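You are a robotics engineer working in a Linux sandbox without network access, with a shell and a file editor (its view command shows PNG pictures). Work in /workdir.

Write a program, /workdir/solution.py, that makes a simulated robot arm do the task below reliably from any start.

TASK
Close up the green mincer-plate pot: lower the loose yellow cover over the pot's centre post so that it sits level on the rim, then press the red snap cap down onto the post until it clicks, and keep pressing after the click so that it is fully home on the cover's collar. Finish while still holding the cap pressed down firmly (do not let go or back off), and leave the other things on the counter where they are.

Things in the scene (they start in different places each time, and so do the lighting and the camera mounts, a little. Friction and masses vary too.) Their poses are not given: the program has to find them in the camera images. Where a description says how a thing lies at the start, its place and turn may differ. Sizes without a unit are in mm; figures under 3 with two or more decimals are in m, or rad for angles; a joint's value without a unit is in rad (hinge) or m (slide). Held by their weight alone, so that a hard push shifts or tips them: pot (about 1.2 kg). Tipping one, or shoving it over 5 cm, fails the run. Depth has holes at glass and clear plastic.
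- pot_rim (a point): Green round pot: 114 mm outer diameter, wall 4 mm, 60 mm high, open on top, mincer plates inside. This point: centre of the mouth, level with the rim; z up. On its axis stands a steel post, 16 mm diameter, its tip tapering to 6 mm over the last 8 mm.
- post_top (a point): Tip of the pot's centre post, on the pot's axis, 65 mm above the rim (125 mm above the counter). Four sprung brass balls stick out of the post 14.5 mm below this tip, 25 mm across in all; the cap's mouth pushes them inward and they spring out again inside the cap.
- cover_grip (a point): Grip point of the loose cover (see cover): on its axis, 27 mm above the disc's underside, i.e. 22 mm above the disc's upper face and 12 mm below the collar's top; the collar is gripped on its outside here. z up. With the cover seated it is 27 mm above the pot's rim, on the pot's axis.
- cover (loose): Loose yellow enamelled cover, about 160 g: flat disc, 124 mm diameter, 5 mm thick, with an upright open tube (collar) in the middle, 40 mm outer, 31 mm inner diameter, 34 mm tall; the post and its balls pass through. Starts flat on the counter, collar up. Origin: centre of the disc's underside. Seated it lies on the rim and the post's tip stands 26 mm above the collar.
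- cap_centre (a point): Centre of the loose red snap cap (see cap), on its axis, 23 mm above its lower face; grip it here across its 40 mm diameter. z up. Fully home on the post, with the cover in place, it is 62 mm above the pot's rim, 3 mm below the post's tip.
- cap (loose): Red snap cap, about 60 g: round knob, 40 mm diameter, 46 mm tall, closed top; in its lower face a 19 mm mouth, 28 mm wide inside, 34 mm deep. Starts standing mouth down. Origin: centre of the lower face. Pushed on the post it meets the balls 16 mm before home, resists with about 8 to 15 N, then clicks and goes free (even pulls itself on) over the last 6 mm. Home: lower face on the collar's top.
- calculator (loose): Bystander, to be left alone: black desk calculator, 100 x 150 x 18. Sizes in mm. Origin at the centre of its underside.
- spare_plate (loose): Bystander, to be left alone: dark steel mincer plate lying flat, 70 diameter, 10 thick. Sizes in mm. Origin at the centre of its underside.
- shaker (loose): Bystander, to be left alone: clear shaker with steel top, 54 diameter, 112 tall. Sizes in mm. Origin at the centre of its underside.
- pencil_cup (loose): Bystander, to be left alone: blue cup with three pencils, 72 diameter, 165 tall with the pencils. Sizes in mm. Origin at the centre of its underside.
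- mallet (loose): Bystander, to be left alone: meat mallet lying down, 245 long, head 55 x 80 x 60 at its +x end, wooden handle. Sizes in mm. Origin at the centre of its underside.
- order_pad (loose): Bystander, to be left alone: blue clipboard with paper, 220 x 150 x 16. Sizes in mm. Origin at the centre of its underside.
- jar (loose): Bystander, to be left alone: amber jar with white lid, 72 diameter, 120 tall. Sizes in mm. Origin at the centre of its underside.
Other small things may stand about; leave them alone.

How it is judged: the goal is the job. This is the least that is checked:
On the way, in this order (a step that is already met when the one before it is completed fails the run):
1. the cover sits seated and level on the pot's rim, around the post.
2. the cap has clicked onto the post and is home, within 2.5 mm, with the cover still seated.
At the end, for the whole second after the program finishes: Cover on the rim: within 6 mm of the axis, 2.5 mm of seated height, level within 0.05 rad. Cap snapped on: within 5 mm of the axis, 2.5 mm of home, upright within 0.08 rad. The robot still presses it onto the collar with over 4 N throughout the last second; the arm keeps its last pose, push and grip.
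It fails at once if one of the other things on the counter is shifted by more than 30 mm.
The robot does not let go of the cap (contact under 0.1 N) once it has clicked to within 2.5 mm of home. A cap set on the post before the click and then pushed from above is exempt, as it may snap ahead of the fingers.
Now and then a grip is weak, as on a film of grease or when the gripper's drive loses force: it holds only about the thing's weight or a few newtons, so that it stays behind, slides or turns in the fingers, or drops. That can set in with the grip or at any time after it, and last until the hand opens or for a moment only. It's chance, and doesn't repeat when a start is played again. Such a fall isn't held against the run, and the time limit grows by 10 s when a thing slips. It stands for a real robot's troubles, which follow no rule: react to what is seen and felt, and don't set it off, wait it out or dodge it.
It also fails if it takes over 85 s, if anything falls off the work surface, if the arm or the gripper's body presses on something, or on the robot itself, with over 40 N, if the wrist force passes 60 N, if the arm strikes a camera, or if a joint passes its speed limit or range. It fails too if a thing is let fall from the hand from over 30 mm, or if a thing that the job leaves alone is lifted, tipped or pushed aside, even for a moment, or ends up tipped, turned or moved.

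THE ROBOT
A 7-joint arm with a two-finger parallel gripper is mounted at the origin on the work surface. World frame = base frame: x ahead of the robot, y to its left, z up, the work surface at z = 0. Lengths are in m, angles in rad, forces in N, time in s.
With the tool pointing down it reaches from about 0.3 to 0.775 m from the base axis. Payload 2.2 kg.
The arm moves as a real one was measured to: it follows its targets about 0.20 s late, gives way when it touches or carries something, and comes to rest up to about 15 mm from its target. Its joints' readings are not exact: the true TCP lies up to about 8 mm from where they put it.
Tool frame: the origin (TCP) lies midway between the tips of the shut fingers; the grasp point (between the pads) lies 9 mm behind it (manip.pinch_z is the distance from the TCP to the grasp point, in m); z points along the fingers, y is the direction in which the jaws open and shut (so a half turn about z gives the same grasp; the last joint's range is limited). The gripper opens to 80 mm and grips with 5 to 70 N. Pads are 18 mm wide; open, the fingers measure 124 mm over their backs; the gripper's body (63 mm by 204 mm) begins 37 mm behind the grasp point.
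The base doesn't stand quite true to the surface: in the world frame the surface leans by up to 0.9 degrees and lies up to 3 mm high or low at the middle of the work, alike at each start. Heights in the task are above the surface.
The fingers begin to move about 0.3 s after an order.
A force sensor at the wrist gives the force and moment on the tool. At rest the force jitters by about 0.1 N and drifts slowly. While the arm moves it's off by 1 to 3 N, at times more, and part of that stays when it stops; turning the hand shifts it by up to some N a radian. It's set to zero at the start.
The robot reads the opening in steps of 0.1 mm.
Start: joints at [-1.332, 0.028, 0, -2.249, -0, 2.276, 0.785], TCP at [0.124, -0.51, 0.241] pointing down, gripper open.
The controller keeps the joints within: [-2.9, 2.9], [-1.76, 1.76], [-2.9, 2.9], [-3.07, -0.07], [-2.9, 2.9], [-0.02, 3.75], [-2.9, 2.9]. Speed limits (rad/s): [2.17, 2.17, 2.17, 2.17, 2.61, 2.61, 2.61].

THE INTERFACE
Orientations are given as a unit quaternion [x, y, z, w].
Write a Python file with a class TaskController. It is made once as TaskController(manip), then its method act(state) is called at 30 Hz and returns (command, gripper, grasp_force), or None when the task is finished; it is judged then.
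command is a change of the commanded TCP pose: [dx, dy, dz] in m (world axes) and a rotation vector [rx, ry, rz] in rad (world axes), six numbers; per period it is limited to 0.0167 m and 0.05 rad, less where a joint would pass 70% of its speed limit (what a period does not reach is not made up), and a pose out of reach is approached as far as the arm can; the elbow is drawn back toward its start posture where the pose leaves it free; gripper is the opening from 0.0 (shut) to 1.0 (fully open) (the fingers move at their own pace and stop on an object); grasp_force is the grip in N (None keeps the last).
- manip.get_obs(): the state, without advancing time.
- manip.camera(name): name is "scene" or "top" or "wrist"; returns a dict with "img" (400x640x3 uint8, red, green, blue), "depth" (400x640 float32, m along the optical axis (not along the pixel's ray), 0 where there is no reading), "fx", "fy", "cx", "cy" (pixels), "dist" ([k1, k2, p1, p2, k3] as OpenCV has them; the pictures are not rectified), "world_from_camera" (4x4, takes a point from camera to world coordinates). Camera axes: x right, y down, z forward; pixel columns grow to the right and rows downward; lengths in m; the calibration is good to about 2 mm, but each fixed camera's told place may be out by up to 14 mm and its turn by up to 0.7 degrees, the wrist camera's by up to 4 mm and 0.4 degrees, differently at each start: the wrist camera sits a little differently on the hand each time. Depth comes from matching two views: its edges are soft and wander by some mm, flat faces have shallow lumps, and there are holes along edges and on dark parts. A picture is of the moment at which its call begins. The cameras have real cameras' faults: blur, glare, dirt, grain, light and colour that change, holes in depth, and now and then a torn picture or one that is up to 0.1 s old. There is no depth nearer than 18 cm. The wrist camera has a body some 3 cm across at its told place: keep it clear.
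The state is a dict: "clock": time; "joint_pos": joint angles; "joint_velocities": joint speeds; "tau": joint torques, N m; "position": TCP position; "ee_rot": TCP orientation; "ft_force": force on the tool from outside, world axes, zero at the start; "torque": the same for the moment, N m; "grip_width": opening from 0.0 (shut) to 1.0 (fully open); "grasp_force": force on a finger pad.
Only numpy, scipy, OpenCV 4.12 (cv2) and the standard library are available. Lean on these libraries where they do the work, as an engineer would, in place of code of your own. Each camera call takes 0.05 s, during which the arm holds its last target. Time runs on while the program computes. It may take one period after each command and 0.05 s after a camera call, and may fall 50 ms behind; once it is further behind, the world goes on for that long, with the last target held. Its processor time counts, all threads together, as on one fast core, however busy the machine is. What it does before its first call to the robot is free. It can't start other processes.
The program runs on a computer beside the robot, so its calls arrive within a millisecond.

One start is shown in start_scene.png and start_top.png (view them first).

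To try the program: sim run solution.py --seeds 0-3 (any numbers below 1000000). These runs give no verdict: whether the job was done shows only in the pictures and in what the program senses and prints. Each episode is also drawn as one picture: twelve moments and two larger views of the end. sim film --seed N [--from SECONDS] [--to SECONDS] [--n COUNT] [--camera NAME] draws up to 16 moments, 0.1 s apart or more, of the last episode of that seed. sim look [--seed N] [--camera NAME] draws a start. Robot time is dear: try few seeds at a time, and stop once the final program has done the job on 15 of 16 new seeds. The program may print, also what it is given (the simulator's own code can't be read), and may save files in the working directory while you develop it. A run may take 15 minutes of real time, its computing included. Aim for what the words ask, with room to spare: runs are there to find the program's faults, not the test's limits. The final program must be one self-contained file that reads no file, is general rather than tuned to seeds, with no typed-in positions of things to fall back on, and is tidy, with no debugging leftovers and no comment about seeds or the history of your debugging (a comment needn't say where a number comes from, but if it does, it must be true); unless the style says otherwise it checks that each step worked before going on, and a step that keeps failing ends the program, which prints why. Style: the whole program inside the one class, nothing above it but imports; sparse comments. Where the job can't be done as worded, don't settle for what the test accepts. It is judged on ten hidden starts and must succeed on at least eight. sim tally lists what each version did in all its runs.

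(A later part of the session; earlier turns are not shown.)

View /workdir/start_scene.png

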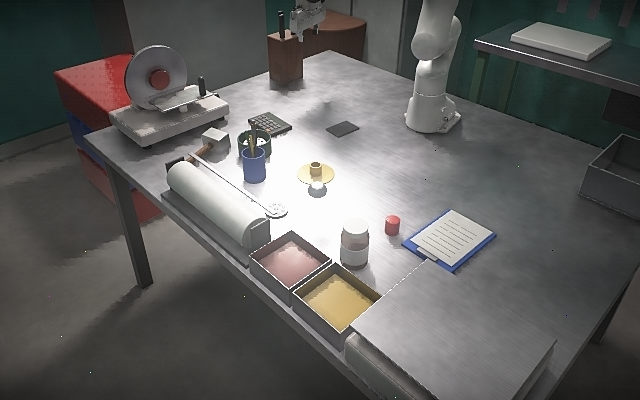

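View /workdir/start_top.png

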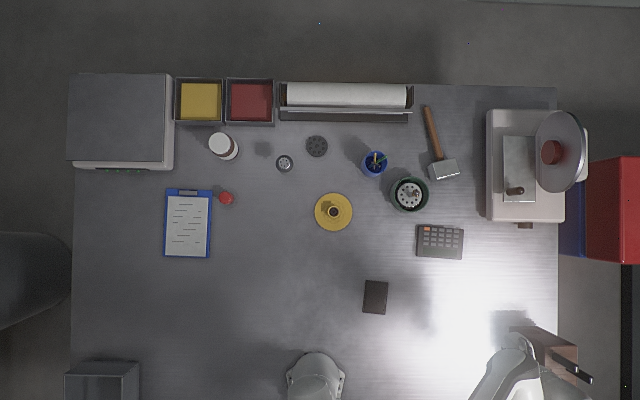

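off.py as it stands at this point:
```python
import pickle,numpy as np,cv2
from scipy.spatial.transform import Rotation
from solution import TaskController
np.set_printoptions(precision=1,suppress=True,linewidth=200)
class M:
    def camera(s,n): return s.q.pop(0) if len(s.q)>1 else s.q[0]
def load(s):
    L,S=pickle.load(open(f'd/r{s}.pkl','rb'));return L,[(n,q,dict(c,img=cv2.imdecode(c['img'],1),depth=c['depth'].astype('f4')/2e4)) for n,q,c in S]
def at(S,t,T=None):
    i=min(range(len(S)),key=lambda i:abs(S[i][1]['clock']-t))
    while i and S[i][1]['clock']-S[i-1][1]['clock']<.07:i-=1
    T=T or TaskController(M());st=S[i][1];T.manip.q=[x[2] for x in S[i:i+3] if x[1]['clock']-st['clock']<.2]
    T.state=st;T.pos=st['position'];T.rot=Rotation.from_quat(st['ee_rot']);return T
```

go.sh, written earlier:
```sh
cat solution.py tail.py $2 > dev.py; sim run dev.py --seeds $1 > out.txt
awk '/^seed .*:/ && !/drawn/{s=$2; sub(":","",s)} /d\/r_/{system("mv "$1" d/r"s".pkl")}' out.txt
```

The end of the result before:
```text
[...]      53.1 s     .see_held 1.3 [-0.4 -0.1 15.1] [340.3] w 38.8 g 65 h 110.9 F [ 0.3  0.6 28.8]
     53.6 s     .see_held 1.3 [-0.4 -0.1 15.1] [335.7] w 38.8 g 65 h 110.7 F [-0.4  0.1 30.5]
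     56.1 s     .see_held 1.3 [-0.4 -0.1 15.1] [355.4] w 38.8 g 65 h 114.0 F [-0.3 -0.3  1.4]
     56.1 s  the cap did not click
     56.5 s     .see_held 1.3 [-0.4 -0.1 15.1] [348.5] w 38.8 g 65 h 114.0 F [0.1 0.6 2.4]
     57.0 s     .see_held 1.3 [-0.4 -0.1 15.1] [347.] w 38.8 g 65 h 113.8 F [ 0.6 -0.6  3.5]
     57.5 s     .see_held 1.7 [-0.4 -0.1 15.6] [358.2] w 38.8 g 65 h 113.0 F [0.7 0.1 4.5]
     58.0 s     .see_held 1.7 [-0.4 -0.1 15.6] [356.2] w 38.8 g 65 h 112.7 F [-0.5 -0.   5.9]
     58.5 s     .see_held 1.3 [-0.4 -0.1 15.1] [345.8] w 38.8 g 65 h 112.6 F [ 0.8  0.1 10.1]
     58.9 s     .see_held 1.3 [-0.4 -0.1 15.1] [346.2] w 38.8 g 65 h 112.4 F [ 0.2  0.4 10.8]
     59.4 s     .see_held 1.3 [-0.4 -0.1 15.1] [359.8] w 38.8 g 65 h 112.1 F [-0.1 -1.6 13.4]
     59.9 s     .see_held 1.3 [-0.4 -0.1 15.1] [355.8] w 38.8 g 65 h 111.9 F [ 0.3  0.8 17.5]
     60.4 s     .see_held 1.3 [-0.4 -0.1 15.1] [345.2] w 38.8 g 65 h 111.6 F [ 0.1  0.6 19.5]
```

```bash
cd /workdir; cat > t9.py <<'E'
from off import *
L,S=load(2);t0=38.7;t=np.array([l['clock'] for l in L]);R=Rotation.from_quat([l['ee_rot'] for l in L])
F=np.array([l['ft_force'] for l in L]);Q=np.array([l['torque'] for l in L]);z=abs(t-t0+.05)<.1
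F=R.inv().apply(F-F[z].mean(0));Q=R.inv().apply(Q-Q[z].mean(0))
for i in np.nonzero((t>41)&(t<45.5))[0][::3]: print('%.1f'%t[i],L[i]['position']*1e3,F[i],Q[i]*1e3,round(L[i]['joint_pos'][6],2),L[i]['tau'])
T=at(S,8.9);v=T.capture('wrist');T.add_heights(v,v.points[v.valid][::20],(.008,.004,.002));b=T.find_post(v,[.52,.045])
I=np.zeros((900,1500,3),'u1')
r=np.linalg.norm(v.points[...,:2]-v.height[...,None]*v.normal[:2]-b[:2],axis=2);m=(r<.02)&v.valid
for a,h in zip(r[m],v.height[m]): cv2.circle(I,(int(20+a*2e4),int(900-(h-.085)*2e4)),1,(255,)*3)
cv2.line(I,(210,0),(210,900),(0,0,255))
I[:,600:]=cv2.resize(T.manip.q[0]['img'][130:280,225:375,::-1],(900,900),interpolation=cv2.INTER_CUBIC)
cv2.imwrite('m.png',I)
E
python3 t9.py; sim film --seed 2 --from 42 --to 45.4 --n 8 --camera wrist
```

View /workdir/m.png

```text
41.2 [514.5  48.6 129.1] [-1.9  0.1 -8.3] [ -19.8 -380.2    3. ] 0.68 [ -0.2 -28.6   1.2  15.4  -0.5   2.7  -0.3]
41.3 [514.4  48.6 129.1] [-1.8  0.5 -9.1] [ -46.7 -389.9   -3.4] 0.67 [ -0.2 -28.3   1.2  15.1  -0.4   2.6  -0.3]
41.4 [514.4  48.5 129. ] [-1.3 -0.1 -9.8] [  57.9 -283.1  -12.9] 0.67 [ -0.5 -27.9   0.1  14.6   0.3   2.5   0.6]
41.5 [514.3  48.5 128.9] [-0.5 -0.2 -9.7] [  45.7 -236.9  -36.2] 0.69 [ -0.  -27.6  -0.5  14.2   0.6   2.4   0.6]
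41.7 [514.2  48.1 128.7] [ -1.5  -1.4 -11.8] [ 286.6 -266.6  -58.9] 0.8 [  0.3 -27.2  -1.2  13.9   1.    2.3   0.7]
41.8 [514.1  48.2 128.7] [ -1.5  -0.5 -12.2] [ 331.  -260.   -44.2] 0.86 [  0.3 -26.8  -1.2  13.4   1.3   2.1   0.6]
41.9 [514.   48.6 128.5] [ -0.8  -1.2 -14.2] [ 236.6 -218.   -19.1] 0.92 [  0.2 -26.4  -1.   13.1   1.3   2.1   0.4]
42.2 [513.8  49.3 128.4] [ -0.6  -0.4 -15.3] [ 168.7 -260.5  -31.5] 1.0 [  0.3 -26.   -1.   12.6   1.3   1.9   0.4]
42.3 [513.7  49.3 128.4] [ -0.5   0.  -16.2] [ 116.2 -185.3  -28. ] 1.0 [  0.6 -25.6  -0.3  12.2   0.9   1.8  -0.3]
42.4 [513.7  49.3 128.3] [  0.2   0.9 -16.9] [  68.1 -181.9   41.4] 0.98 [  0.5 -25.2   0.5  11.9   0.4   1.7  -0.6]
42.6 [513.5  49.1 128.1] [ -0.2   1.9 -17.1] [-172.9  -86.4   18.6] 0.84 [ -0.2 -24.7   1.1  11.4  -0.    1.6  -0.3]
42.7 [513.5  49.  128.1] [ -0.9   1.1 -17.9] [-295.1  -88.8   58.8] 0.81 [ -0.1 -24.4   1.5  11.2  -0.5   1.6  -0.6]
42.8 [513.5  48.8 128. ] [ -0.9   1.3 -19.4] [-271.4 -183.1   35.5] 0.76 [ -0.2 -24.1   1.3  10.9  -0.5   1.5  -0.4]
42.9 [513.5  48.5 127.9] [ -0.3   1.2 -20. ] [-76.8 -89.9  24.2] 0.71 [ -0.1 -23.6   1.1  10.5  -0.5   1.4  -0.3]
43.2 [513.5  48.3 127.9] [ -0.8   0.8 -21.1] [-113.6 -141.1   29.2] 0.67 [ -0.3 -23.2   1.   10.2  -0.3   1.3  -0.3]
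43.3 [513.4  48.2 127.8] [ -0.5   0.1 -22.1] [ 65.  -44.2 -38.4] 0.68 [ -0.6 -22.8  -0.2   9.8   0.7   1.2   0.6]
43.4 [513.3  48.2 127.8] [  0.2   0.2 -22.3] [ 26.3 -91.7 -92.4] 0.71 [ -0.2 -22.4  -0.8   9.6   1.3   1.1   0.6]
43.6 [513.1  48.6 127.7] [  0.4  -0.8 -23.6] [247.6 -25.1 -55.4] 0.85 [  0.1 -22.   -1.1   9.3   1.2   1.    0.4]
43.7 [513.1  48.6 127.6] [  0.3  -1.1 -24.1] [255.1  15.2 -75.6] 0.88 [  0.4 -21.6  -1.1   9.    1.3   0.9   0.5]
43.8 [513.1  48.7 127.6] [  1.1  -0.9 -23.7] [225.6  91.6 -36.9] 0.93 [  0.4 -21.1  -0.9   8.7   1.2   0.8   0.4]
44.1 [513.   48.9 127.5] [  0.4  -0.  -25.2] [134.2  -1.2 -27.5] 0.96 [  0.5 -20.6  -0.8   8.4   1.2   0.8   0.4]
44.2 [513.   48.9 127.5] [  0.5   0.6 -25.4] [12.3 51.2 -2.6] 0.96 [  0.9 -20.3   0.1   8.3   0.4   0.7  -0.5]
44.3 [512.9  48.9 127.4] [  1.   -0.5 -25.9] [176.6 127.1  57.1] 0.94 [  0.7 -19.9   0.8   8.   -0.3   0.7  -0.6]
44.4 [512.9  48.9 127.4] [  1.    0.  -26.3] [ 58.1 130.7  74.5] 0.88 [  0.2 -19.5   1.4   7.8  -0.7   0.6  -0.6]
44.6 [512.9  48.6 127.3] [ -1.    1.3 -28.4] [-243.9 -151.8   56.2] 0.76 [  0.  -19.2   1.5   7.6  -0.6   0.6  -0.6]
44.7 [512.9  48.6 127.2] [ -0.1   0.9 -28.8] [-274.8   -9.9   21.5] 0.72 [ -0.1 -18.8   1.3   7.3  -0.4   0.5  -0.4]
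44.8 [512.9  48.4 127.2] [ -0.4   1.2 -29.1] [-254.5   40.6   23.3] 0.69 [ -0.2 -18.3   1.    7.   -0.4   0.4  -0.3]
45.1 [512.9  48.3 127.1] [ -0.6   0.8 -30.8] [-125.5  -37.9   47.4] 0.68 [ -0.4 -17.9   0.6   6.7   0.2   0.3   0.1]
45.2 [512.9  48.3 127.1] [  0.3   0.4 -30.8] [ 11.4 171.4 -68.5] 0.7 [ -0.5 -17.4  -0.4   6.3   1.3   0.2   0.7]
45.3 [512.8  48.4 127. ] [  0.5   0.7 -30.6] [-302.1  250.7  -46.4] 0.74 [  0.  -17.   -0.9   6.    1.5   0.1   0.6]
picture: /workdir/pics/part_2_2.png
```

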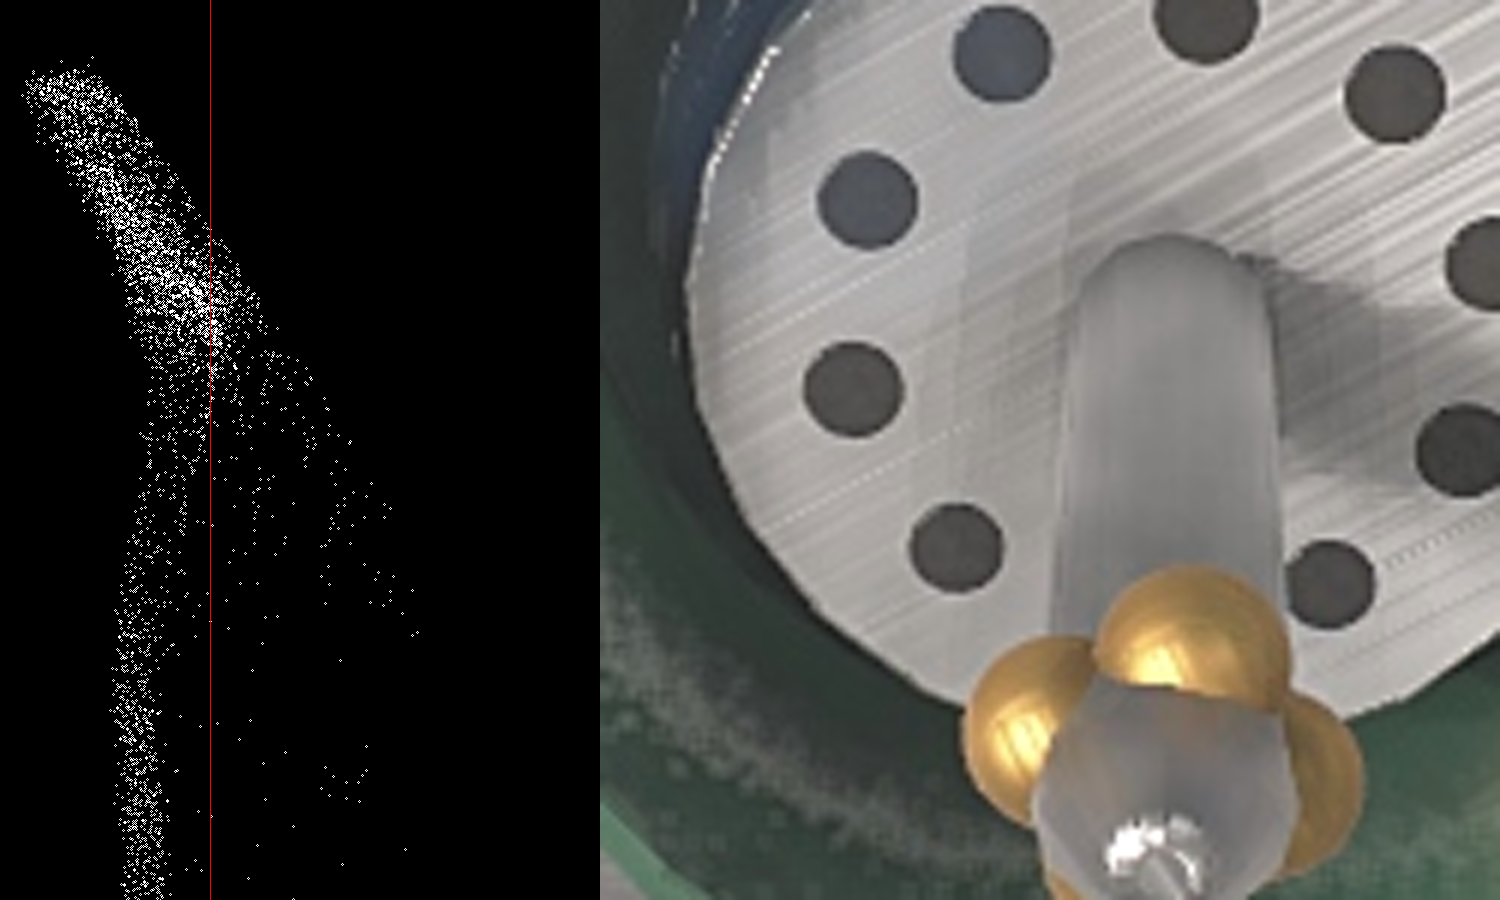

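```bash
cd /workdir; cat > x1.py <<'E'
def fit_cover(s): yield from s.inspect_pot()
def snap(s):
    t0=s.tare.copy()
    def run(tag,n,F,side=(0,0),tilt=(0,0)):
        s.tare=t0+np.r_[side,0];goal=Rotation.from_rotvec(np.r_[tilt,0])*s.pot.rot
        for i in range(n):
            d=(goal*s.ref_rot.inv()).as_rotvec()
            yield s.advance(np.clip(.004*(F-s.load()),-.03,.025),Rotation.from_rotvec(np.clip(d,-.005,.005))*s.ref_rot)
            if i%15==14 or s.clicked(): s.say(f"X {tag} {side} {tilt} h {_f(s.part_height())} p {_f(s.pos)} F {s.forces[-1]-t0} Q {_f(s.state['torque'])}")
            if s.clicked(): s.tare=t0;return True
    for a in [('base',45,12)]+[('side',45,14,d) for d in((5,0),(0,5),(-5,0),(0,-5))]+[('tilt',45,14,(0,0),d) for d in((.08,0),(0,.08),(-.08,0),(0,-.08))]+[('big',120,48)]:
        if (yield from run(*a)): return
    raise s.Failure('no')
TaskController.fit_cover=fit_cover;TaskController.snap_cap=snap
E
sh go.sh 2 x1.py; grep -v -e best_turn -e locate out.txt
```

```text
seed 2: ran (41.92 s, 0.17 s of it while the program computed)
  peaks (forces smoothed over 0.04 s; joint_speed as a share of its limit): {'wrist_N': 49.84, 'joint_speed': 0.59}
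  printed:
      6.7 s     .calibrate None [  -9.1    0.9 1000. ] {'top': 1.0, 'wrist': 0.9971741007320797}
      8.8 s     .find_post [520.4  45.1   0.9] 
      8.8 s     .cover_on_pot None 
     15.2 s     .settle None [ 0.4 -0.5  0.4] [-1.2  0.9  2.8]
     16.0 s     .see_held 0.0 [ 0.2 -0.1 14.1] [320.4] w 38.8 g 65 h 2.0 F [-2.3  1.9  0.2]
     17.0 s     .see_held 0.0 [ 0.2 -0.1 14.1] [339.1] w 38.8 g 65 h 20.4 F [-1.2  1.6 -0.9]
     20.8 s     .see_held 0.6 [-0.2 -0.1 14.6] [331.8] w 38.8 g 65 h 172.7 F [ 0.1  2.4 -0.3]
     22.1 s     .settle None [-0.1 -0.  -1. ] [-0.4 -1.3 -0.2]
     23.1 s     .push False h 117.7 F [-0.7  0.4  0.4]
     23.6 s  X base (0, 0) (0, 0) h 114.7 p [515.5  48.5 130.4] F [-2.   0.9  6.1] Q [ 55.5 419.9  -9. ]
     24.1 s  X base (0, 0) (0, 0) h 113.1 p [514.8  48.9 128.9] F [-2.1  0.5 12.5] Q [-59.7 411.4 -18. ]
     24.6 s  X base (0, 0) (0, 0) h 113.0 p [514.5  48.9 128.8] F [-0.6  0.3 12.1] Q [-89.3  94.4  -2.1]
     25.1 s  X side (5, 0) (0, 0) h 112.8 p [513.4  49.  128.6] F [ 1.1  0.1 12.4] Q [-130.2 -337.1   -6. ]
     25.6 s  X side (5, 0) (0, 0) h 112.7 p [512.2  49.1 128.4] F [ 2.8 -0.  13.1] Q [-150.1 -817.6   -0.5]
     26.1 s  X side (5, 0) (0, 0) h 112.6 p [511.7  49.1 128.3] F [ 3.9 -0.2 13.8] Q [ -158.1 -1048.9     0.2]
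     26.6 s  X side (0, 5) (0, 0) h 112.6 p [511.7  48.7 128.3] F [ 2.8  1.7 14.2] Q [ 330.7 -834.2   27. ]
     27.1 s  X side (0, 5) (0, 0) h 112.8 p [511.6  47.9 128.5] F [ 1.8  3.7 12.4] Q [ 789.  -650.9   26.4]
     27.6 s  X side (0, 5) (0, 0) h 112.8 p [512.   47.6 128.5] F [ 0.6  4.3 14. ] Q [ 983.9 -364.1   19.7]
     28.1 s  X side (-5, 0) (0, 0) h 112.8 p [512.7  47.7 128.5] F [-1.3  2.6 14.8] Q [547.5  95.4  -0.5]
     28.6 s  X side (-5, 0) (0, 0) h 112.8 p [514.   48.  128.5] F [-1.9  1.2 13.9] Q [193.2 404.1   2.5]
     29.1 s  X side (-5, 0) (0, 0) h 112.8 p [514.6  48.2 128.5] F [-4.   0.5 14.2] Q [ 27.2 877.5  -8.8]
     29.6 s  X side (0, -5) (0, 0) h 112.8 p [514.5  48.8 128.5] F [-3.  -1.7 13.8] Q [-483.8  625.6  -21.7]
     30.1 s  X side (0, -5) (0, 0) h 112.6 p [514.6  49.6 128.4] F [-3.  -3.8 16.1] Q [-961.8  559.3  -25.3]
     30.6 s  X side (0, -5) (0, 0) h 112.7 p [514.2  49.8 128.5] F [-1.2 -4.4 13.9] Q [-1156.3    87.9   -39.7]
     31.1 s  X tilt (0, 0) (0.08, 0) h 112.8 p [513.6  50.  128.5] F [-0.4 -3.2 13.9] Q [-777.9    4.   -27.7]
     31.6 s  X tilt (0, 0) (0.08, 0) h 112.6 p [513.2  48.2 128.3] F [-0.6 -1.3 13.9] Q [-321.9   27.6  -15.2]
     32.1 s  X tilt (0, 0) (0.08, 0) h 112.6 p [513.2  48.1 128.3] F [-0.6 -0.3 14.1] Q [-164.1  -20.2  -19.6]
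     32.6 s  X tilt (0, 0) (0, 0.08) h 113.0 p [511.8  48.  128.7] F [ 2.5 -0.8 10.7] Q [-129.2 -866.5  -62. ]
     33.1 s  X tilt (0, 0) (0, 0.08) h 112.8 p [513.7  49.  128.5] F [ 1.4  0.1 13.1] Q [-108.7 -413.3   -2.4]
     33.6 s  X tilt (0, 0) (0, 0.08) h 112.7 p [514.4  49.3 128.4] F [ 0.2  0.2 14.3] Q [ -85.8 -132.2   16.2]
     34.1 s  X tilt (0, 0) (-0.08, 0) h 112.4 p [515.8  50.6 128.1] F [-3.6  0.9 19.2] Q [-123.9  960.3  -63.6]
     34.6 s  X tilt (0, 0) (-0.08, 0) h 112.6 p [514.8  51.9 128.2] F [-1.9  0.9 15.1] Q [-136.3  360.6  -47.4]
     35.1 s  X tilt (0, 0) (-0.08, 0) h 112.6 p [513.9  52.1 128.3] F [-0.7  0.1 13.8] Q [-241.6    4.7  -11.5]
     35.6 s  X tilt (0, 0) (0, -0.08) h 112.5 p [512.8  52.1 128.2] F [-1.3  0.6 14.1] Q [-251.7  132.4  -28.7]
     36.1 s  X tilt (0, 0) (0, -0.08) h 112.5 p [511.3  51.  128.1] F [-0.9  0.3 13.7] Q [-235.4  -77.9  -32.1]
     36.6 s  X tilt (0, 0) (0, -0.08) h 112.4 p [511.1  50.8 128.1] F [-0.7 -0.2 13.9] Q [-237.1 -197.8  -40.1]
     37.1 s  X big (0, 0) (0, 0) h 112.2 p [510.1  50.4 127.9] F [ 3.1  0.4 15.6] Q [-108.  -986.2   -0.3]
     37.6 s  X big (0, 0) (0, 0) h 112.0 p [511.3  50.1 127.7] F [ 1.   0.1 23.5] Q [-216.5 -506.2  -21. ]
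     38.1 s  X big (0, 0) (0, 0) h 111.4 p [512.2  49.9 127.1] F [-0.3 -0.1 31.5] Q [-256.1 -153.2  -44.3]
     38.6 s  X big (0, 0) (0, 0) h 111.0 p [512.4  49.7 126.7] F [-0.6 -0.2 38.7] Q [-201.2 -112.7   23.3]
     39.1 s  X big (0, 0) (0, 0) h 110.5 p [512.5  49.8 126.2] F [-1.1 -0.  45.3] Q [-304.1  -67.3  -73.1]
     39.6 s  X big (0, 0) (0, 0) h 110.0 p [512.6  49.8 125.8] F [-1.1 -0.3 47.5] Q [-259.1  -83.   -23. ]
     40.1 s  X big (0, 0) (0, 0) h 109.6 p [512.6  49.7 125.3] F [-2.3 -0.7 48.6] Q [-347.   178.7   19.6]
     40.6 s  X big (0, 0) (0, 0) h 109.5 p [512.4  49.6 125.2] F [-1.4 -0.5 49.2] Q [-338.8  -25.6   14.5]
    Giving up: no
    d/r_66461728.pkl
seed 2 drawn, picture: /workdir/pics/film_20_2.png
1 run
```

View /workdir/pics/part_2_2.png

View /workdir/pics/film_20_2.png

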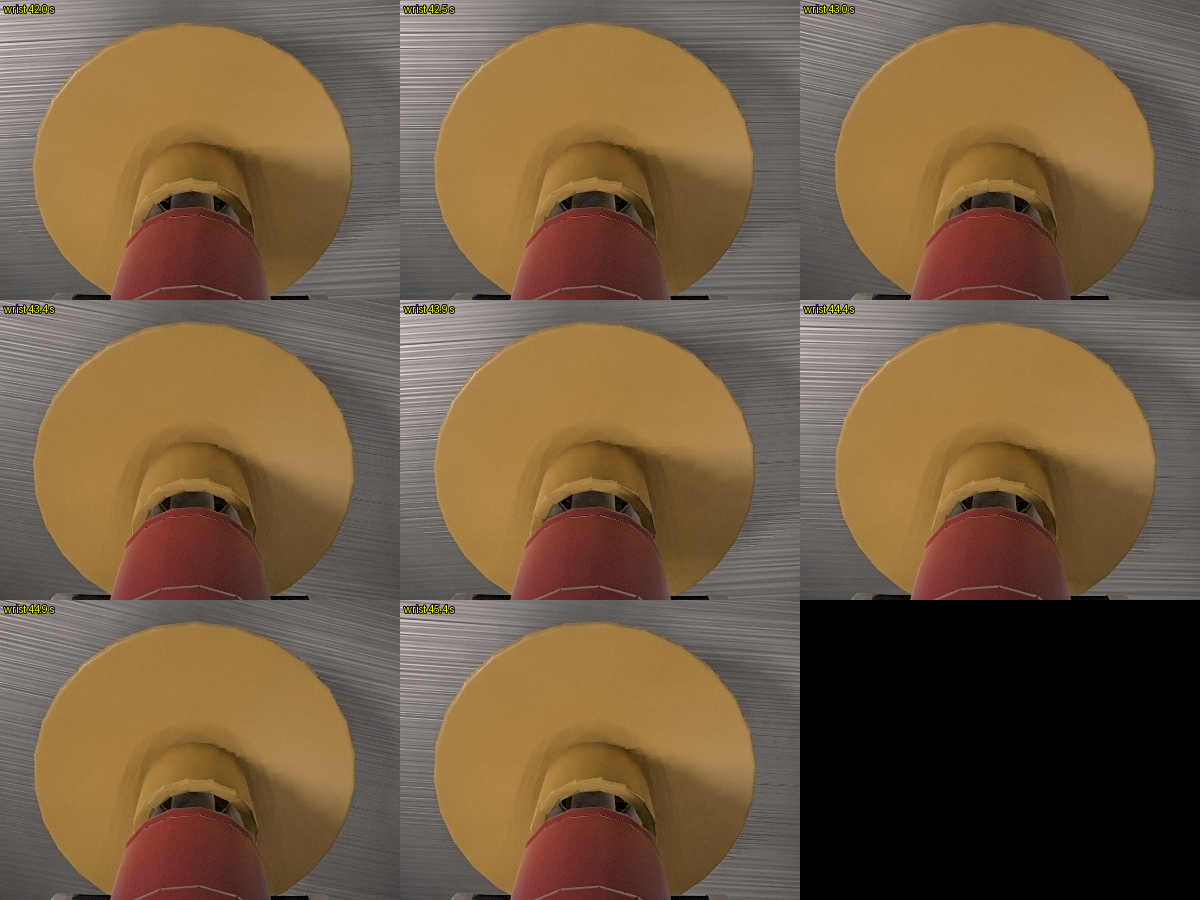

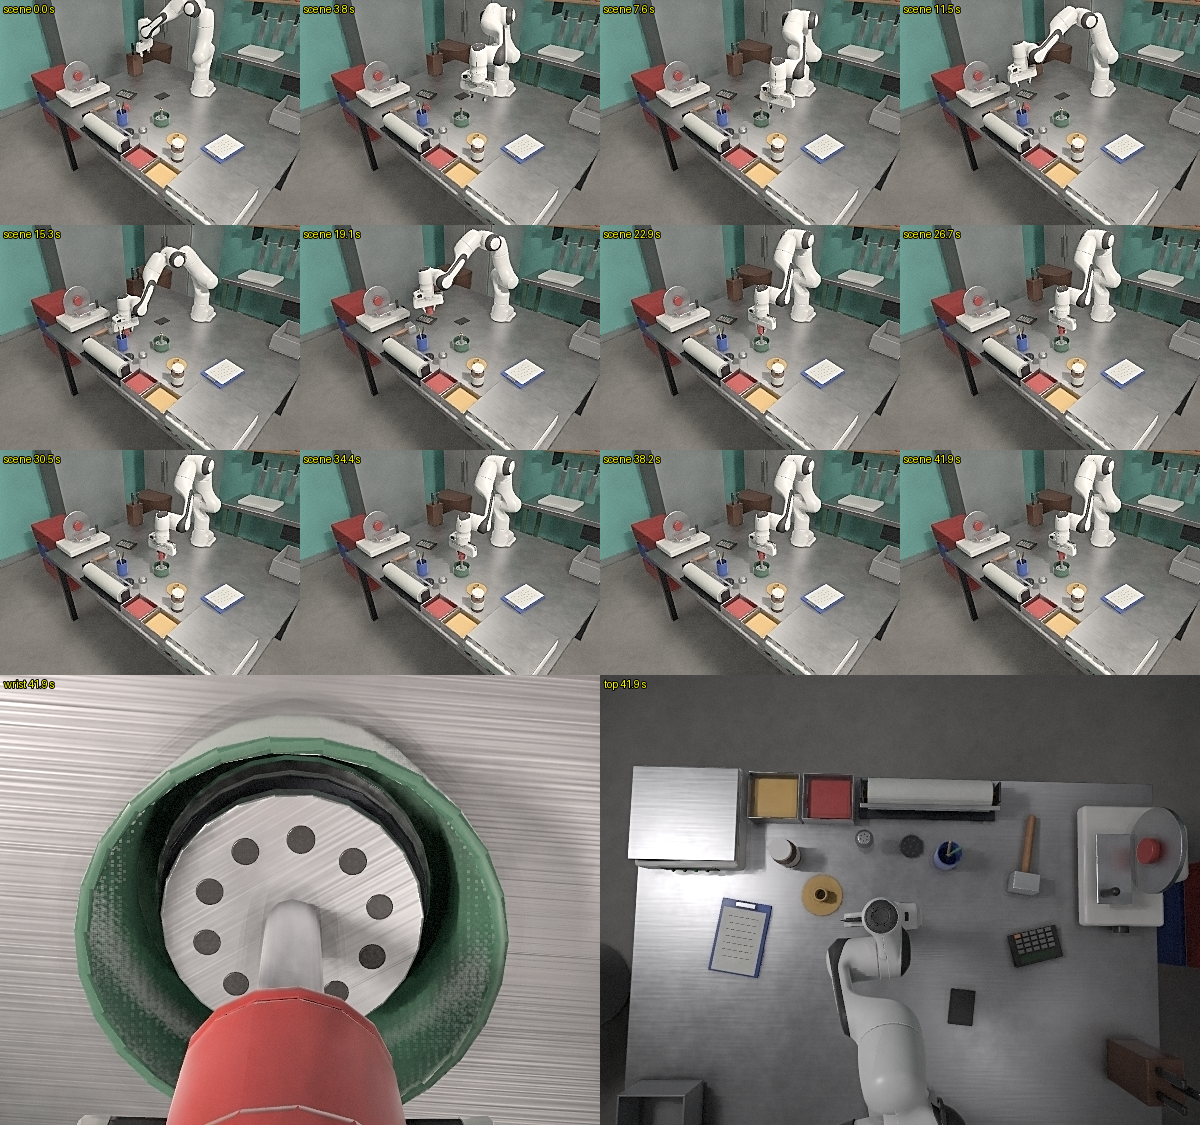

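```bash
cd /workdir; python3 -c "
import cv2,numpy as np
I=cv2.imread('pics/part_2_2.png')
c=[cv2.resize(I[r*300+150:r*300+250,k*400+120:k*400+280],None,fx=4,fy=4,interpolation=2) for r,k in((0,0),(0,1),(0,2),(1,0),(1,1),(2,0))]
cv2.imwrite('m.png',np.vstack([np.hstack(c[i:i+2]) for i in(0,2,4)]))"
```

View /workdir/m.png

```bash
cd /workdir; cat > x2.py <<'E'
def fit_cover(s): yield from s.inspect_pot()
def snap(s):
    def run(tag,n,F,v=.025):
        for i in range(n):
            yield s.advance(np.clip(.006*(F-s.load()),-.03,v))
            if i%8==7 or s.clicked(): s.say(f"X {tag} h {_f(s.part_height())} p {_f(s.pos)} F {s.forces[-1]-s.tare} w {s.state['grip_width']*80:.1f} g {s.state['grasp_force']:.0f}")
            if s.clicked(): raise s.Failure('clicked')
    s.grip_force=25
    yield from run('soft',70,22)
    yield from s.relax()
    s.see_held('cap')
    p=s.pos.copy()
    yield from s.wait(.3)
    yield from s.release()
    yield from s.move(p+s.up*.06,s.pot.rot,.1)
    s.opening=0;s.grip_force=40
    yield from s.wait(1.2);s.capture('wrist')
    s.in_hand=np.r_[s.in_hand[:2],.046]
    yield from s.move(p+s.up*.038,s.pot.rot,.1);yield from s.settle(.001);s.zero_force()
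    yield from run('top',110,30)
    raise s.Failure('no')
TaskController.fit_cover=fit_cover;TaskController.snap_cap=snap
E
sh go.sh 2 x2.py; grep -v -e best_turn -e locate out.txt
```

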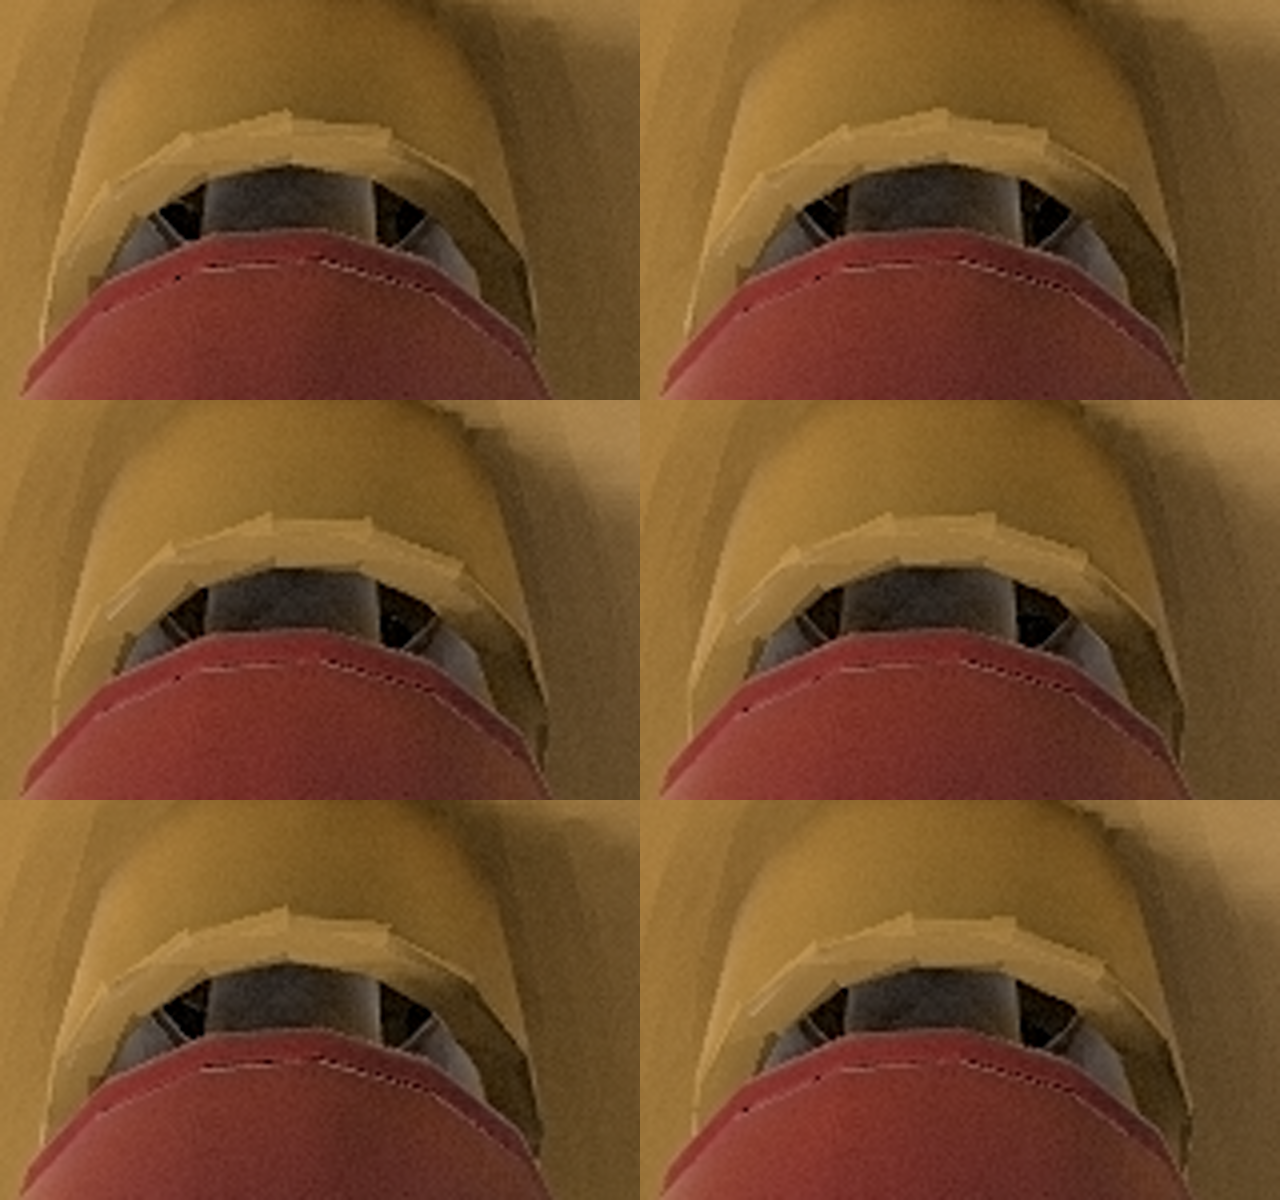

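```text
seed 2: ran (35.9 s, 0.15 s of it while the program computed)
  peaks (forces smoothed over 0.04 s; joint_speed as a share of its limit): {'wrist_N': 30.84, 'joint_speed': 0.59}
  printed:
      6.7 s     .calibrate None [  -9.     0.7 1000. ] {'top': 1.0, 'wrist': 0.9971538576211343}
      8.8 s     .find_post [520.4  45.    1. ] 
      8.8 s     .cover_on_pot None 
     15.2 s     .settle None [ 0.3 -0.5  0.5] [-1.2  0.9  3. ]
     16.0 s     .see_held 0.0 [ 0.2 -0.1 14.1] [318.3] w 38.8 g 65 h 2.1 F [-2.2  1.9  0.2]
     17.0 s     .see_held 0.0 [ 0.2 -0.1 14.1] [336.3] w 38.8 g 65 h 20.4 F [-1.4  1.  -1.1]
     20.8 s     .see_held 0.0 [ 0.2 -0.1 14.1] [327.9] w 38.8 g 65 h 173.2 F [-0.2  2.8 -0.1]
     22.1 s     .settle None [-0.1 -0.  -0.8] [-0.5 -1.8 -0.1]
     23.1 s     .push False h 117.8 F [-0.8  0.3  0.5]
     23.4 s  X soft h 115.5 p [515.3  48.2 130.8] F [-2.2  1.   3.5] w 39.4 g 25
     23.7 s  X soft h 115.0 p [515.2  48.5 130.2] F [-2.   0.6  6.9] w 39.4 g 25
     23.9 s  X soft h 113.7 p [514.8  48.9 129. ] F [-2.8  0.2 10.7] w 39.4 g 25
     24.2 s  X soft h 113.3 p [514.7  48.9 128.6] F [-2.3  0.2 16.2] w 39.4 g 25
     24.5 s  X soft h 113.0 p [514.4  48.9 128.2] F [-1.9  0.1 20.5] w 39.4 g 25
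     24.7 s  X soft h 112.8 p [514.1  48.9 128.1] F [-0.7  0.1 21.2] w 39.4 g 25
     25.0 s  X soft h 112.7 p [513.8  48.9 128. ] F [-0.5  0.4 21.7] w 39.4 g 25
     25.3 s  X soft h 112.6 p [513.7  48.8 127.9] F [-0.4 -0.  21.6] w 39.4 g 25
     26.8 s     .see_held 0.5 [ 0.2 -0.1 14.6] [333.6] w 39.4 g 25 h 114.6 F [-0.7 -0.4  1.9]
     30.9 s     .settle None [-0.7  0.1 -0. ] [ 0.7 12.2  0.2]
     31.2 s  X top h 120.3 p [514.8  49.4 167.5] F [ 0.5 -0.   0. ] w 0.4 g 0
     31.5 s  X top h 114.6 p [516.2  49.5 161.8] F [-0.1 -0.3  4.7] w 0.4 g 3
     31.7 s  X top h 114.4 p [516.7  49.4 161.6] F [-0.3  0.1  5.8] w 0.4 g 3
     32.0 s  X top h 113.6 p [516.4  49.3 160.8] F [-0.4  0.1  9.1] w 0.4 g 5
     32.3 s  X top h 113.3 p [516.3  49.4 160.5] F [-0.4 -0.  12.9] w 0.4 g 7
     32.5 s  X top h 113.0 p [516.2  49.4 160.2] F [-0.9 -0.1 16.7] w 0.4 g 8
     32.8 s  X top h 112.7 p [516.1  49.3 159.9] F [-1.  -0.2 20.4] w 0.4 g 10
     33.1 s  X top h 112.4 p [515.8  49.4 159.6] F [-0.9 -0.3 24. ] w 0.4 g 12
     33.3 s  X top h 112.1 p [515.6  49.2 159.3] F [-1.1 -0.1 27.7] w 0.4 g 14
     33.6 s  X top h 112.0 p [515.4  49.2 159.1] F [-0.9 -0.  30.1] w 0.4 g 15
     33.9 s  X top h 111.9 p [515.4  49.2 159.1] F [-0.8 -0.1 30.8] w 0.4 g 15
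     34.1 s  X top h 111.9 p [515.4  49.2 159.1] F [-0.8 -0.2 30.9] w 0.4 g 15
     34.4 s  X top h 111.9 p [515.4  49.2 159.1] F [-0.7 -0.  30.5] w 0.4 g 15
    Giving up: no
    d/r_625055313.pkl
seed 2 drawn, picture: /workdir/pics/film_21_2.png
1 run
```

```bash
cd /workdir; cat > x3.py <<'E'
def snap(s):
    for i in range(330):
        yield s.advance(np.clip(.003*(55-s.load()),-.03,.014),s.pot.rot*Rotation.from_euler('z',.25*np.sin(i/5)))
        if i%8==7 or s.clicked(): s.say(f"X h {_f(s.part_height())} F {s.forces[-1]-s.tare} Q {_f(s.state['torque'])} g {s.state['grasp_force']:.0f}")
        if s.clicked(): return
    s.see_held('cap')
    raise s.Failure('no')
TaskController.snap_cap=snap
E
sh go.sh 2 x3.py; grep -v -e best_turn -e locate out.txt | sed -n '1,2p;20,90p'
```

```text
seed 2: ran (51.38 s, 0.24 s of it while the program computed)
  peaks (forces smoothed over 0.04 s; joint_speed as a share of its limit): {'wrist_N': 56.97, 'joint_speed': 0.58}
     37.4 s     .see_held 0.5 [ 0.4 -0.1 13.6] [339.] w 38.8 g 65 h 173.7 F [-0.3  1.7  1. ]
     38.7 s     .settle None [ 0.4  0.  -0.8] [-0.4 -1.5 -0.2]
     39.8 s     .push False h 117.9 F [-0.3 -0.   0.5]
     40.0 s  X h 116.0 F [-2.8  0.6  3.9] Q [274.8 605.8  13.7] g 65
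     40.3 s  X h 115.7 F [-0.3  0.3  4. ] Q [178.3 219.  -47.7] g 65
     40.6 s  X h 114.7 F [-1.7 -1.   5.6] Q [-141.6  354.7  -27.5] g 65
     40.8 s  X h 114.2 F [-1.3 -0.3  9. ] Q [-31.7 336.7  56.1] g 65
     41.1 s  X h 113.9 F [-1.7  1.4 10.9] Q [336.6 321.5  14.1] g 65
     41.4 s  X h 113.7 F [-0.9  0.3 13.5] Q [167.8 203.2 -84.3] g 65
     41.6 s  X h 113.5 F [ 0.  -1.4 16.1] Q [-122.6  299.1  -41. ] g 65
     41.9 s  X h 113.3 F [-1.2 -0.3 18.9] Q [-133.9  155.9   70.4] g 65
     42.2 s  X h 113.0 F [-0.   0.7 21.2] Q [144.6 117.8  21.9] g 65
     42.4 s  X h 112.9 F [-0.3 -0.9 23.1] Q [-144.8   47.   -99.9] g 65
     42.7 s  X h 112.7 F [-2.  -2.1 25.1] Q [-274.6  116.   -42.1] g 65
     43.0 s  X h 112.6 F [-0.6  0.6 27. ] Q [271.3 -21.1  86.8] g 65
     43.2 s  X h 112.4 F [ 0.5  1.7 29.6] Q [378.   54.  -10.7] g 65
     43.5 s  X h 112.3 F [ 0.9 -2.1 29.8] Q [-298.7 -276.1  -90.8] g 65
     43.8 s  X h 112.2 F [-1.  -0.  33.2] Q [-243.9    4.1  -38.4] g 65
     44.0 s  X h 112.1 F [ 0.6  0.3 32.8] Q [  46.1 -208.1   89.3] g 65
     44.3 s  X h 111.8 F [-1.2  0.8 36.6] Q [275.5  88.4  -8.2] g 65
     44.6 s  X h 111.7 F [-0.9 -0.8 37.7] Q [ -53.1  -35.3 -111.9] g 65
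     44.8 s  X h 111.5 F [-1.3  0.1 39.3] Q [-15.4 -79.  -13.6] g 65
     45.1 s  X h 111.2 F [ 0.   1.5 42. ] Q [ 100.6 -287.5   54.6] g 65
     45.4 s  X h 111.0 F [-2.   0.1 45.9] Q [133.  202.   64.3] g 65
     45.6 s  X h 110.9 F [ 0.6 -0.7 45.1] Q [ 240.2 -593.5 -155. ] g 65
     45.9 s  X h 110.5 F [-1.1 -0.  47.4] Q [ -86.3 -375.3   -6.8] g 65
     46.2 s  X h 110.0 F [-0.2 -0.5 50.3] Q [-315.1 -274.3   97.3] g 65
     46.3 s  X h 102.5 F [7.3 0.4 5.4] Q [  361.9 -1641.1    14.9] g 65
     49.9 s     .see_held 0.6 [ 0.  -0.1 13.6] [304.4] w 38.5 g 64 h 96.2 F [ 0.4 -0.2 18.4]
     49.9 s  the cap is home, held down with 18 N
    d/r_738050579.pkl
seed 2 drawn, picture: /workdir/pics/film_22_2.png
1 run
```

View /workdir/pics/film_22_2.png

```bash
cd /workdir; python3 -c "
from off import *
L,S=load(2)
for l in L:
  if 45.9<l['clock']<47:print('%.2f'%l['clock'],l['position']*1e3,l['ft_force'],l['rerr']*1e3,l['grip_width']*80)
print(L[-1]['position'])"
```

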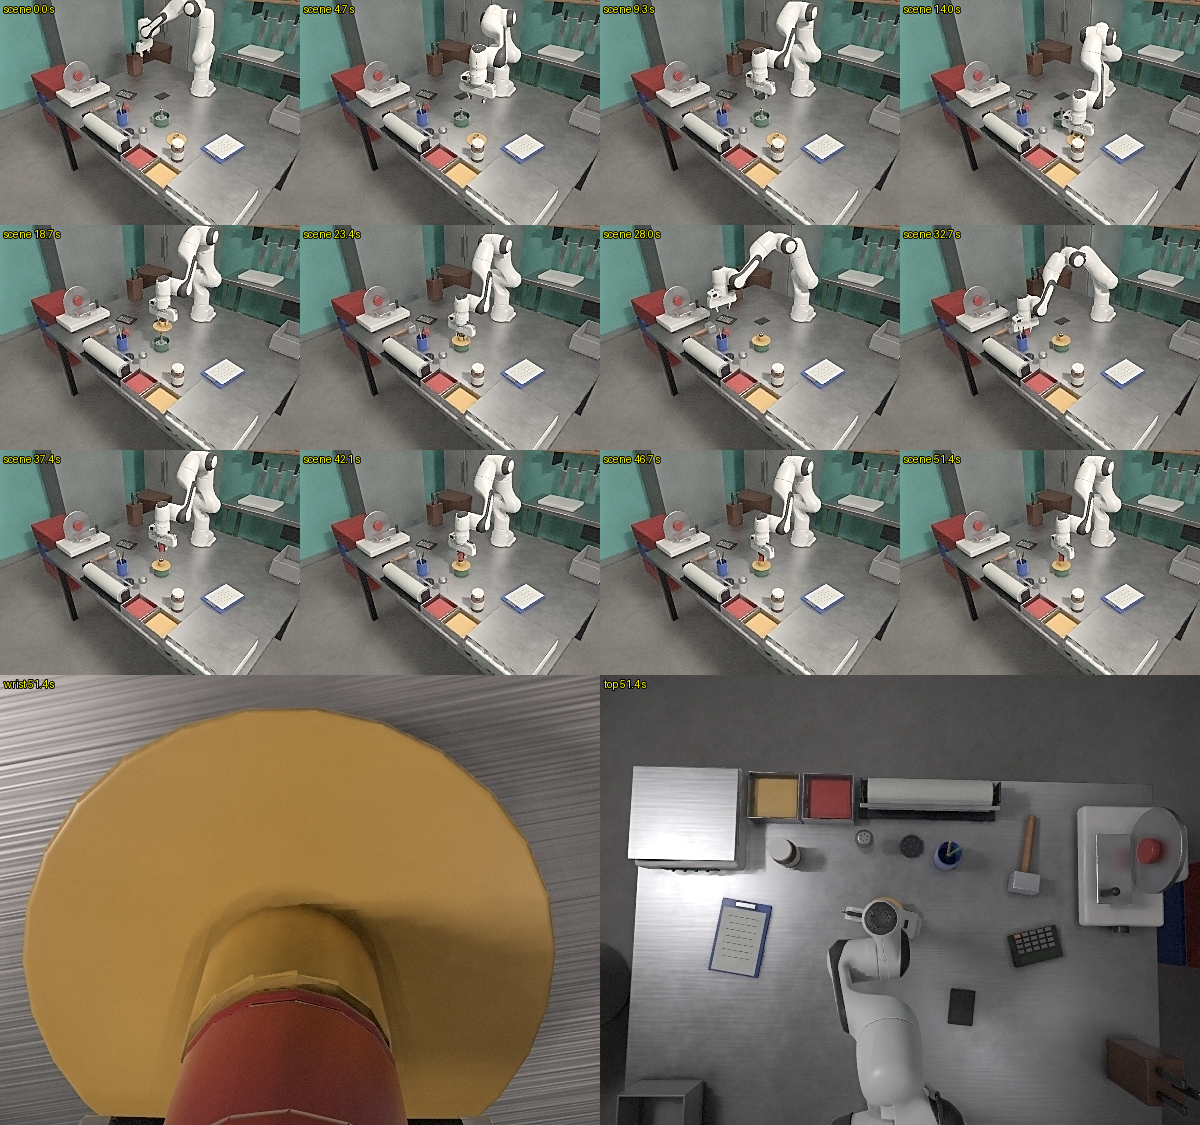

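```text
45.93 [512.1  48.5 125.2] [-1.9  2.1 48.9] [-25.1 -11.8  -4.3] 38.8144099378882
45.97 [512.1  48.4 125.2] [-1.   1.9 48.6] [-28.1 -10.7  49.5] 38.8144099378882
46.00 [512.2  48.4 125.2] [-0.7  1.3 48.4] [-29.9  -9.3 101. ] 38.8144099378882
46.03 [512.2  48.4 125.2] [-0.5  1.7 46.6] [-31.4  -8.1 150.3] 38.8144099378882
46.07 [512.1  48.3 125.1] [-0.3  2.3 46.7] [-32.8  -6.6 198.3] 38.8144099378882
46.10 [512.1  48.4 125. ] [-0.2  1.4 48.7] [-32.9  -5.3 237.3] 38.8144099378882
46.13 [512.1  48.3 124.9] [-0.8  1.7 49.6] [-31.2  -4.5 265. ] 38.8144099378882
46.17 [512.1  48.3 124.8] [-0.8  1.4 49.5] [-27.6  -3.9 280.4] 38.8144099378882
46.20 [512.   48.4 124.7] [-0.4  2.  49.1] [-22.6  -3.7 283.5] 38.8144099378882
46.23 [512.   48.4 124.5] [-1.   1.8 47.8] [-16.5  -3.9 274.6] 38.8144099378882
46.27 [512.   48.5 124.3] [ 2.7  2.3 36.4] [ -9.7  -4.1 254.6] 38.8144099378882
46.30 [511.2  48.4 122. ] [ 8.8  1.2 25. ] [ -2.3  -1.5 224.3] 38.8144099378882
46.33 [509.6  48.2 117.3] [6.7 2.3 4.6] [  4.7   4.6 186.7] 38.8144099378882
46.37 [507.2  48.  110.5] [-27.2   1.5  97.3] [ 11.   12.5 150.9] 38.674285714285716
46.40 [507.1  48.2 110.1] [-5.9  1.2 45.1] [ 16.   12.1 121.1] 38.53416149068323
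46.43 [507.7  48.3 110.2] [-8.  -0.  43.5] [20.   8.4 98.3] 38.53416149068323
46.47 [507.9  48.4 110. ] [-2.5  1.1 46.9] [22.8  5.1 80.9] 38.53416149068323
46.50 [508.   48.4 110.1] [-0.8  2.6 45.1] [24.3  4.8 68.3] 38.53416149068323
46.53 [508.   48.4 110.1] [-1.3  2.3 44. ] [25.1  4.6 58.5] 38.53416149068323
46.57 [508.   48.4 110.1] [-1.2  2.5 42.8] [25.5  4.4 50.8] 38.53416149068323
46.60 [508.1  48.4 110.1] [-1.   2.2 42.8] [25.5  4.3 44.2] 38.53416149068323
46.63 [508.1  48.4 110.1] [-1.5  2.  42.4] [25.5  4.1 38.4] 38.53416149068323
46.67 [508.2  48.4 110.1] [-1.5  2.3 41.9] [25.5  3.8 33. ] 38.53416149068323
46.70 [508.2  48.5 110.1] [-1.7  2.2 42.1] [25.3  3.5 28. ] 38.53416149068323
46.73 [508.2  48.5 110.1] [-2.3  1.9 42.6] [25.   3.1 23.3] 38.53416149068323
46.77 [508.3  48.5 110.1] [-2.7  2.1 42.8] [24.8  2.6 18.8] 38.53416149068323
46.80 [508.3  48.5 110.1] [-2.6  1.5 42.9] [24.4  2.2 14.6] 38.53416149068323
46.83 [508.3  48.6 110.1] [-2.6  1.6 42.7] [24.1  1.8 10.5] 38.53416149068323
46.87 [508.4  48.6 110.2] [-2.   1.3 42.3] [23.7  1.5  6.6] 38.53416149068323
46.90 [508.4  48.6 110.2] [-1.2  1.2 42.3] [23.3  1.2  3.1] 38.53416149068323
46.93 [508.4  48.7 110.2] [-0.7  1.1 41.4] [23.   0.9 -0.2] 38.53416149068323
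46.97 [508.4  48.7 110.2] [-1.   1.1 41.4] [22.6  0.7 -3.2] 38.53416149068323
[0.5 0.  0.1]
```

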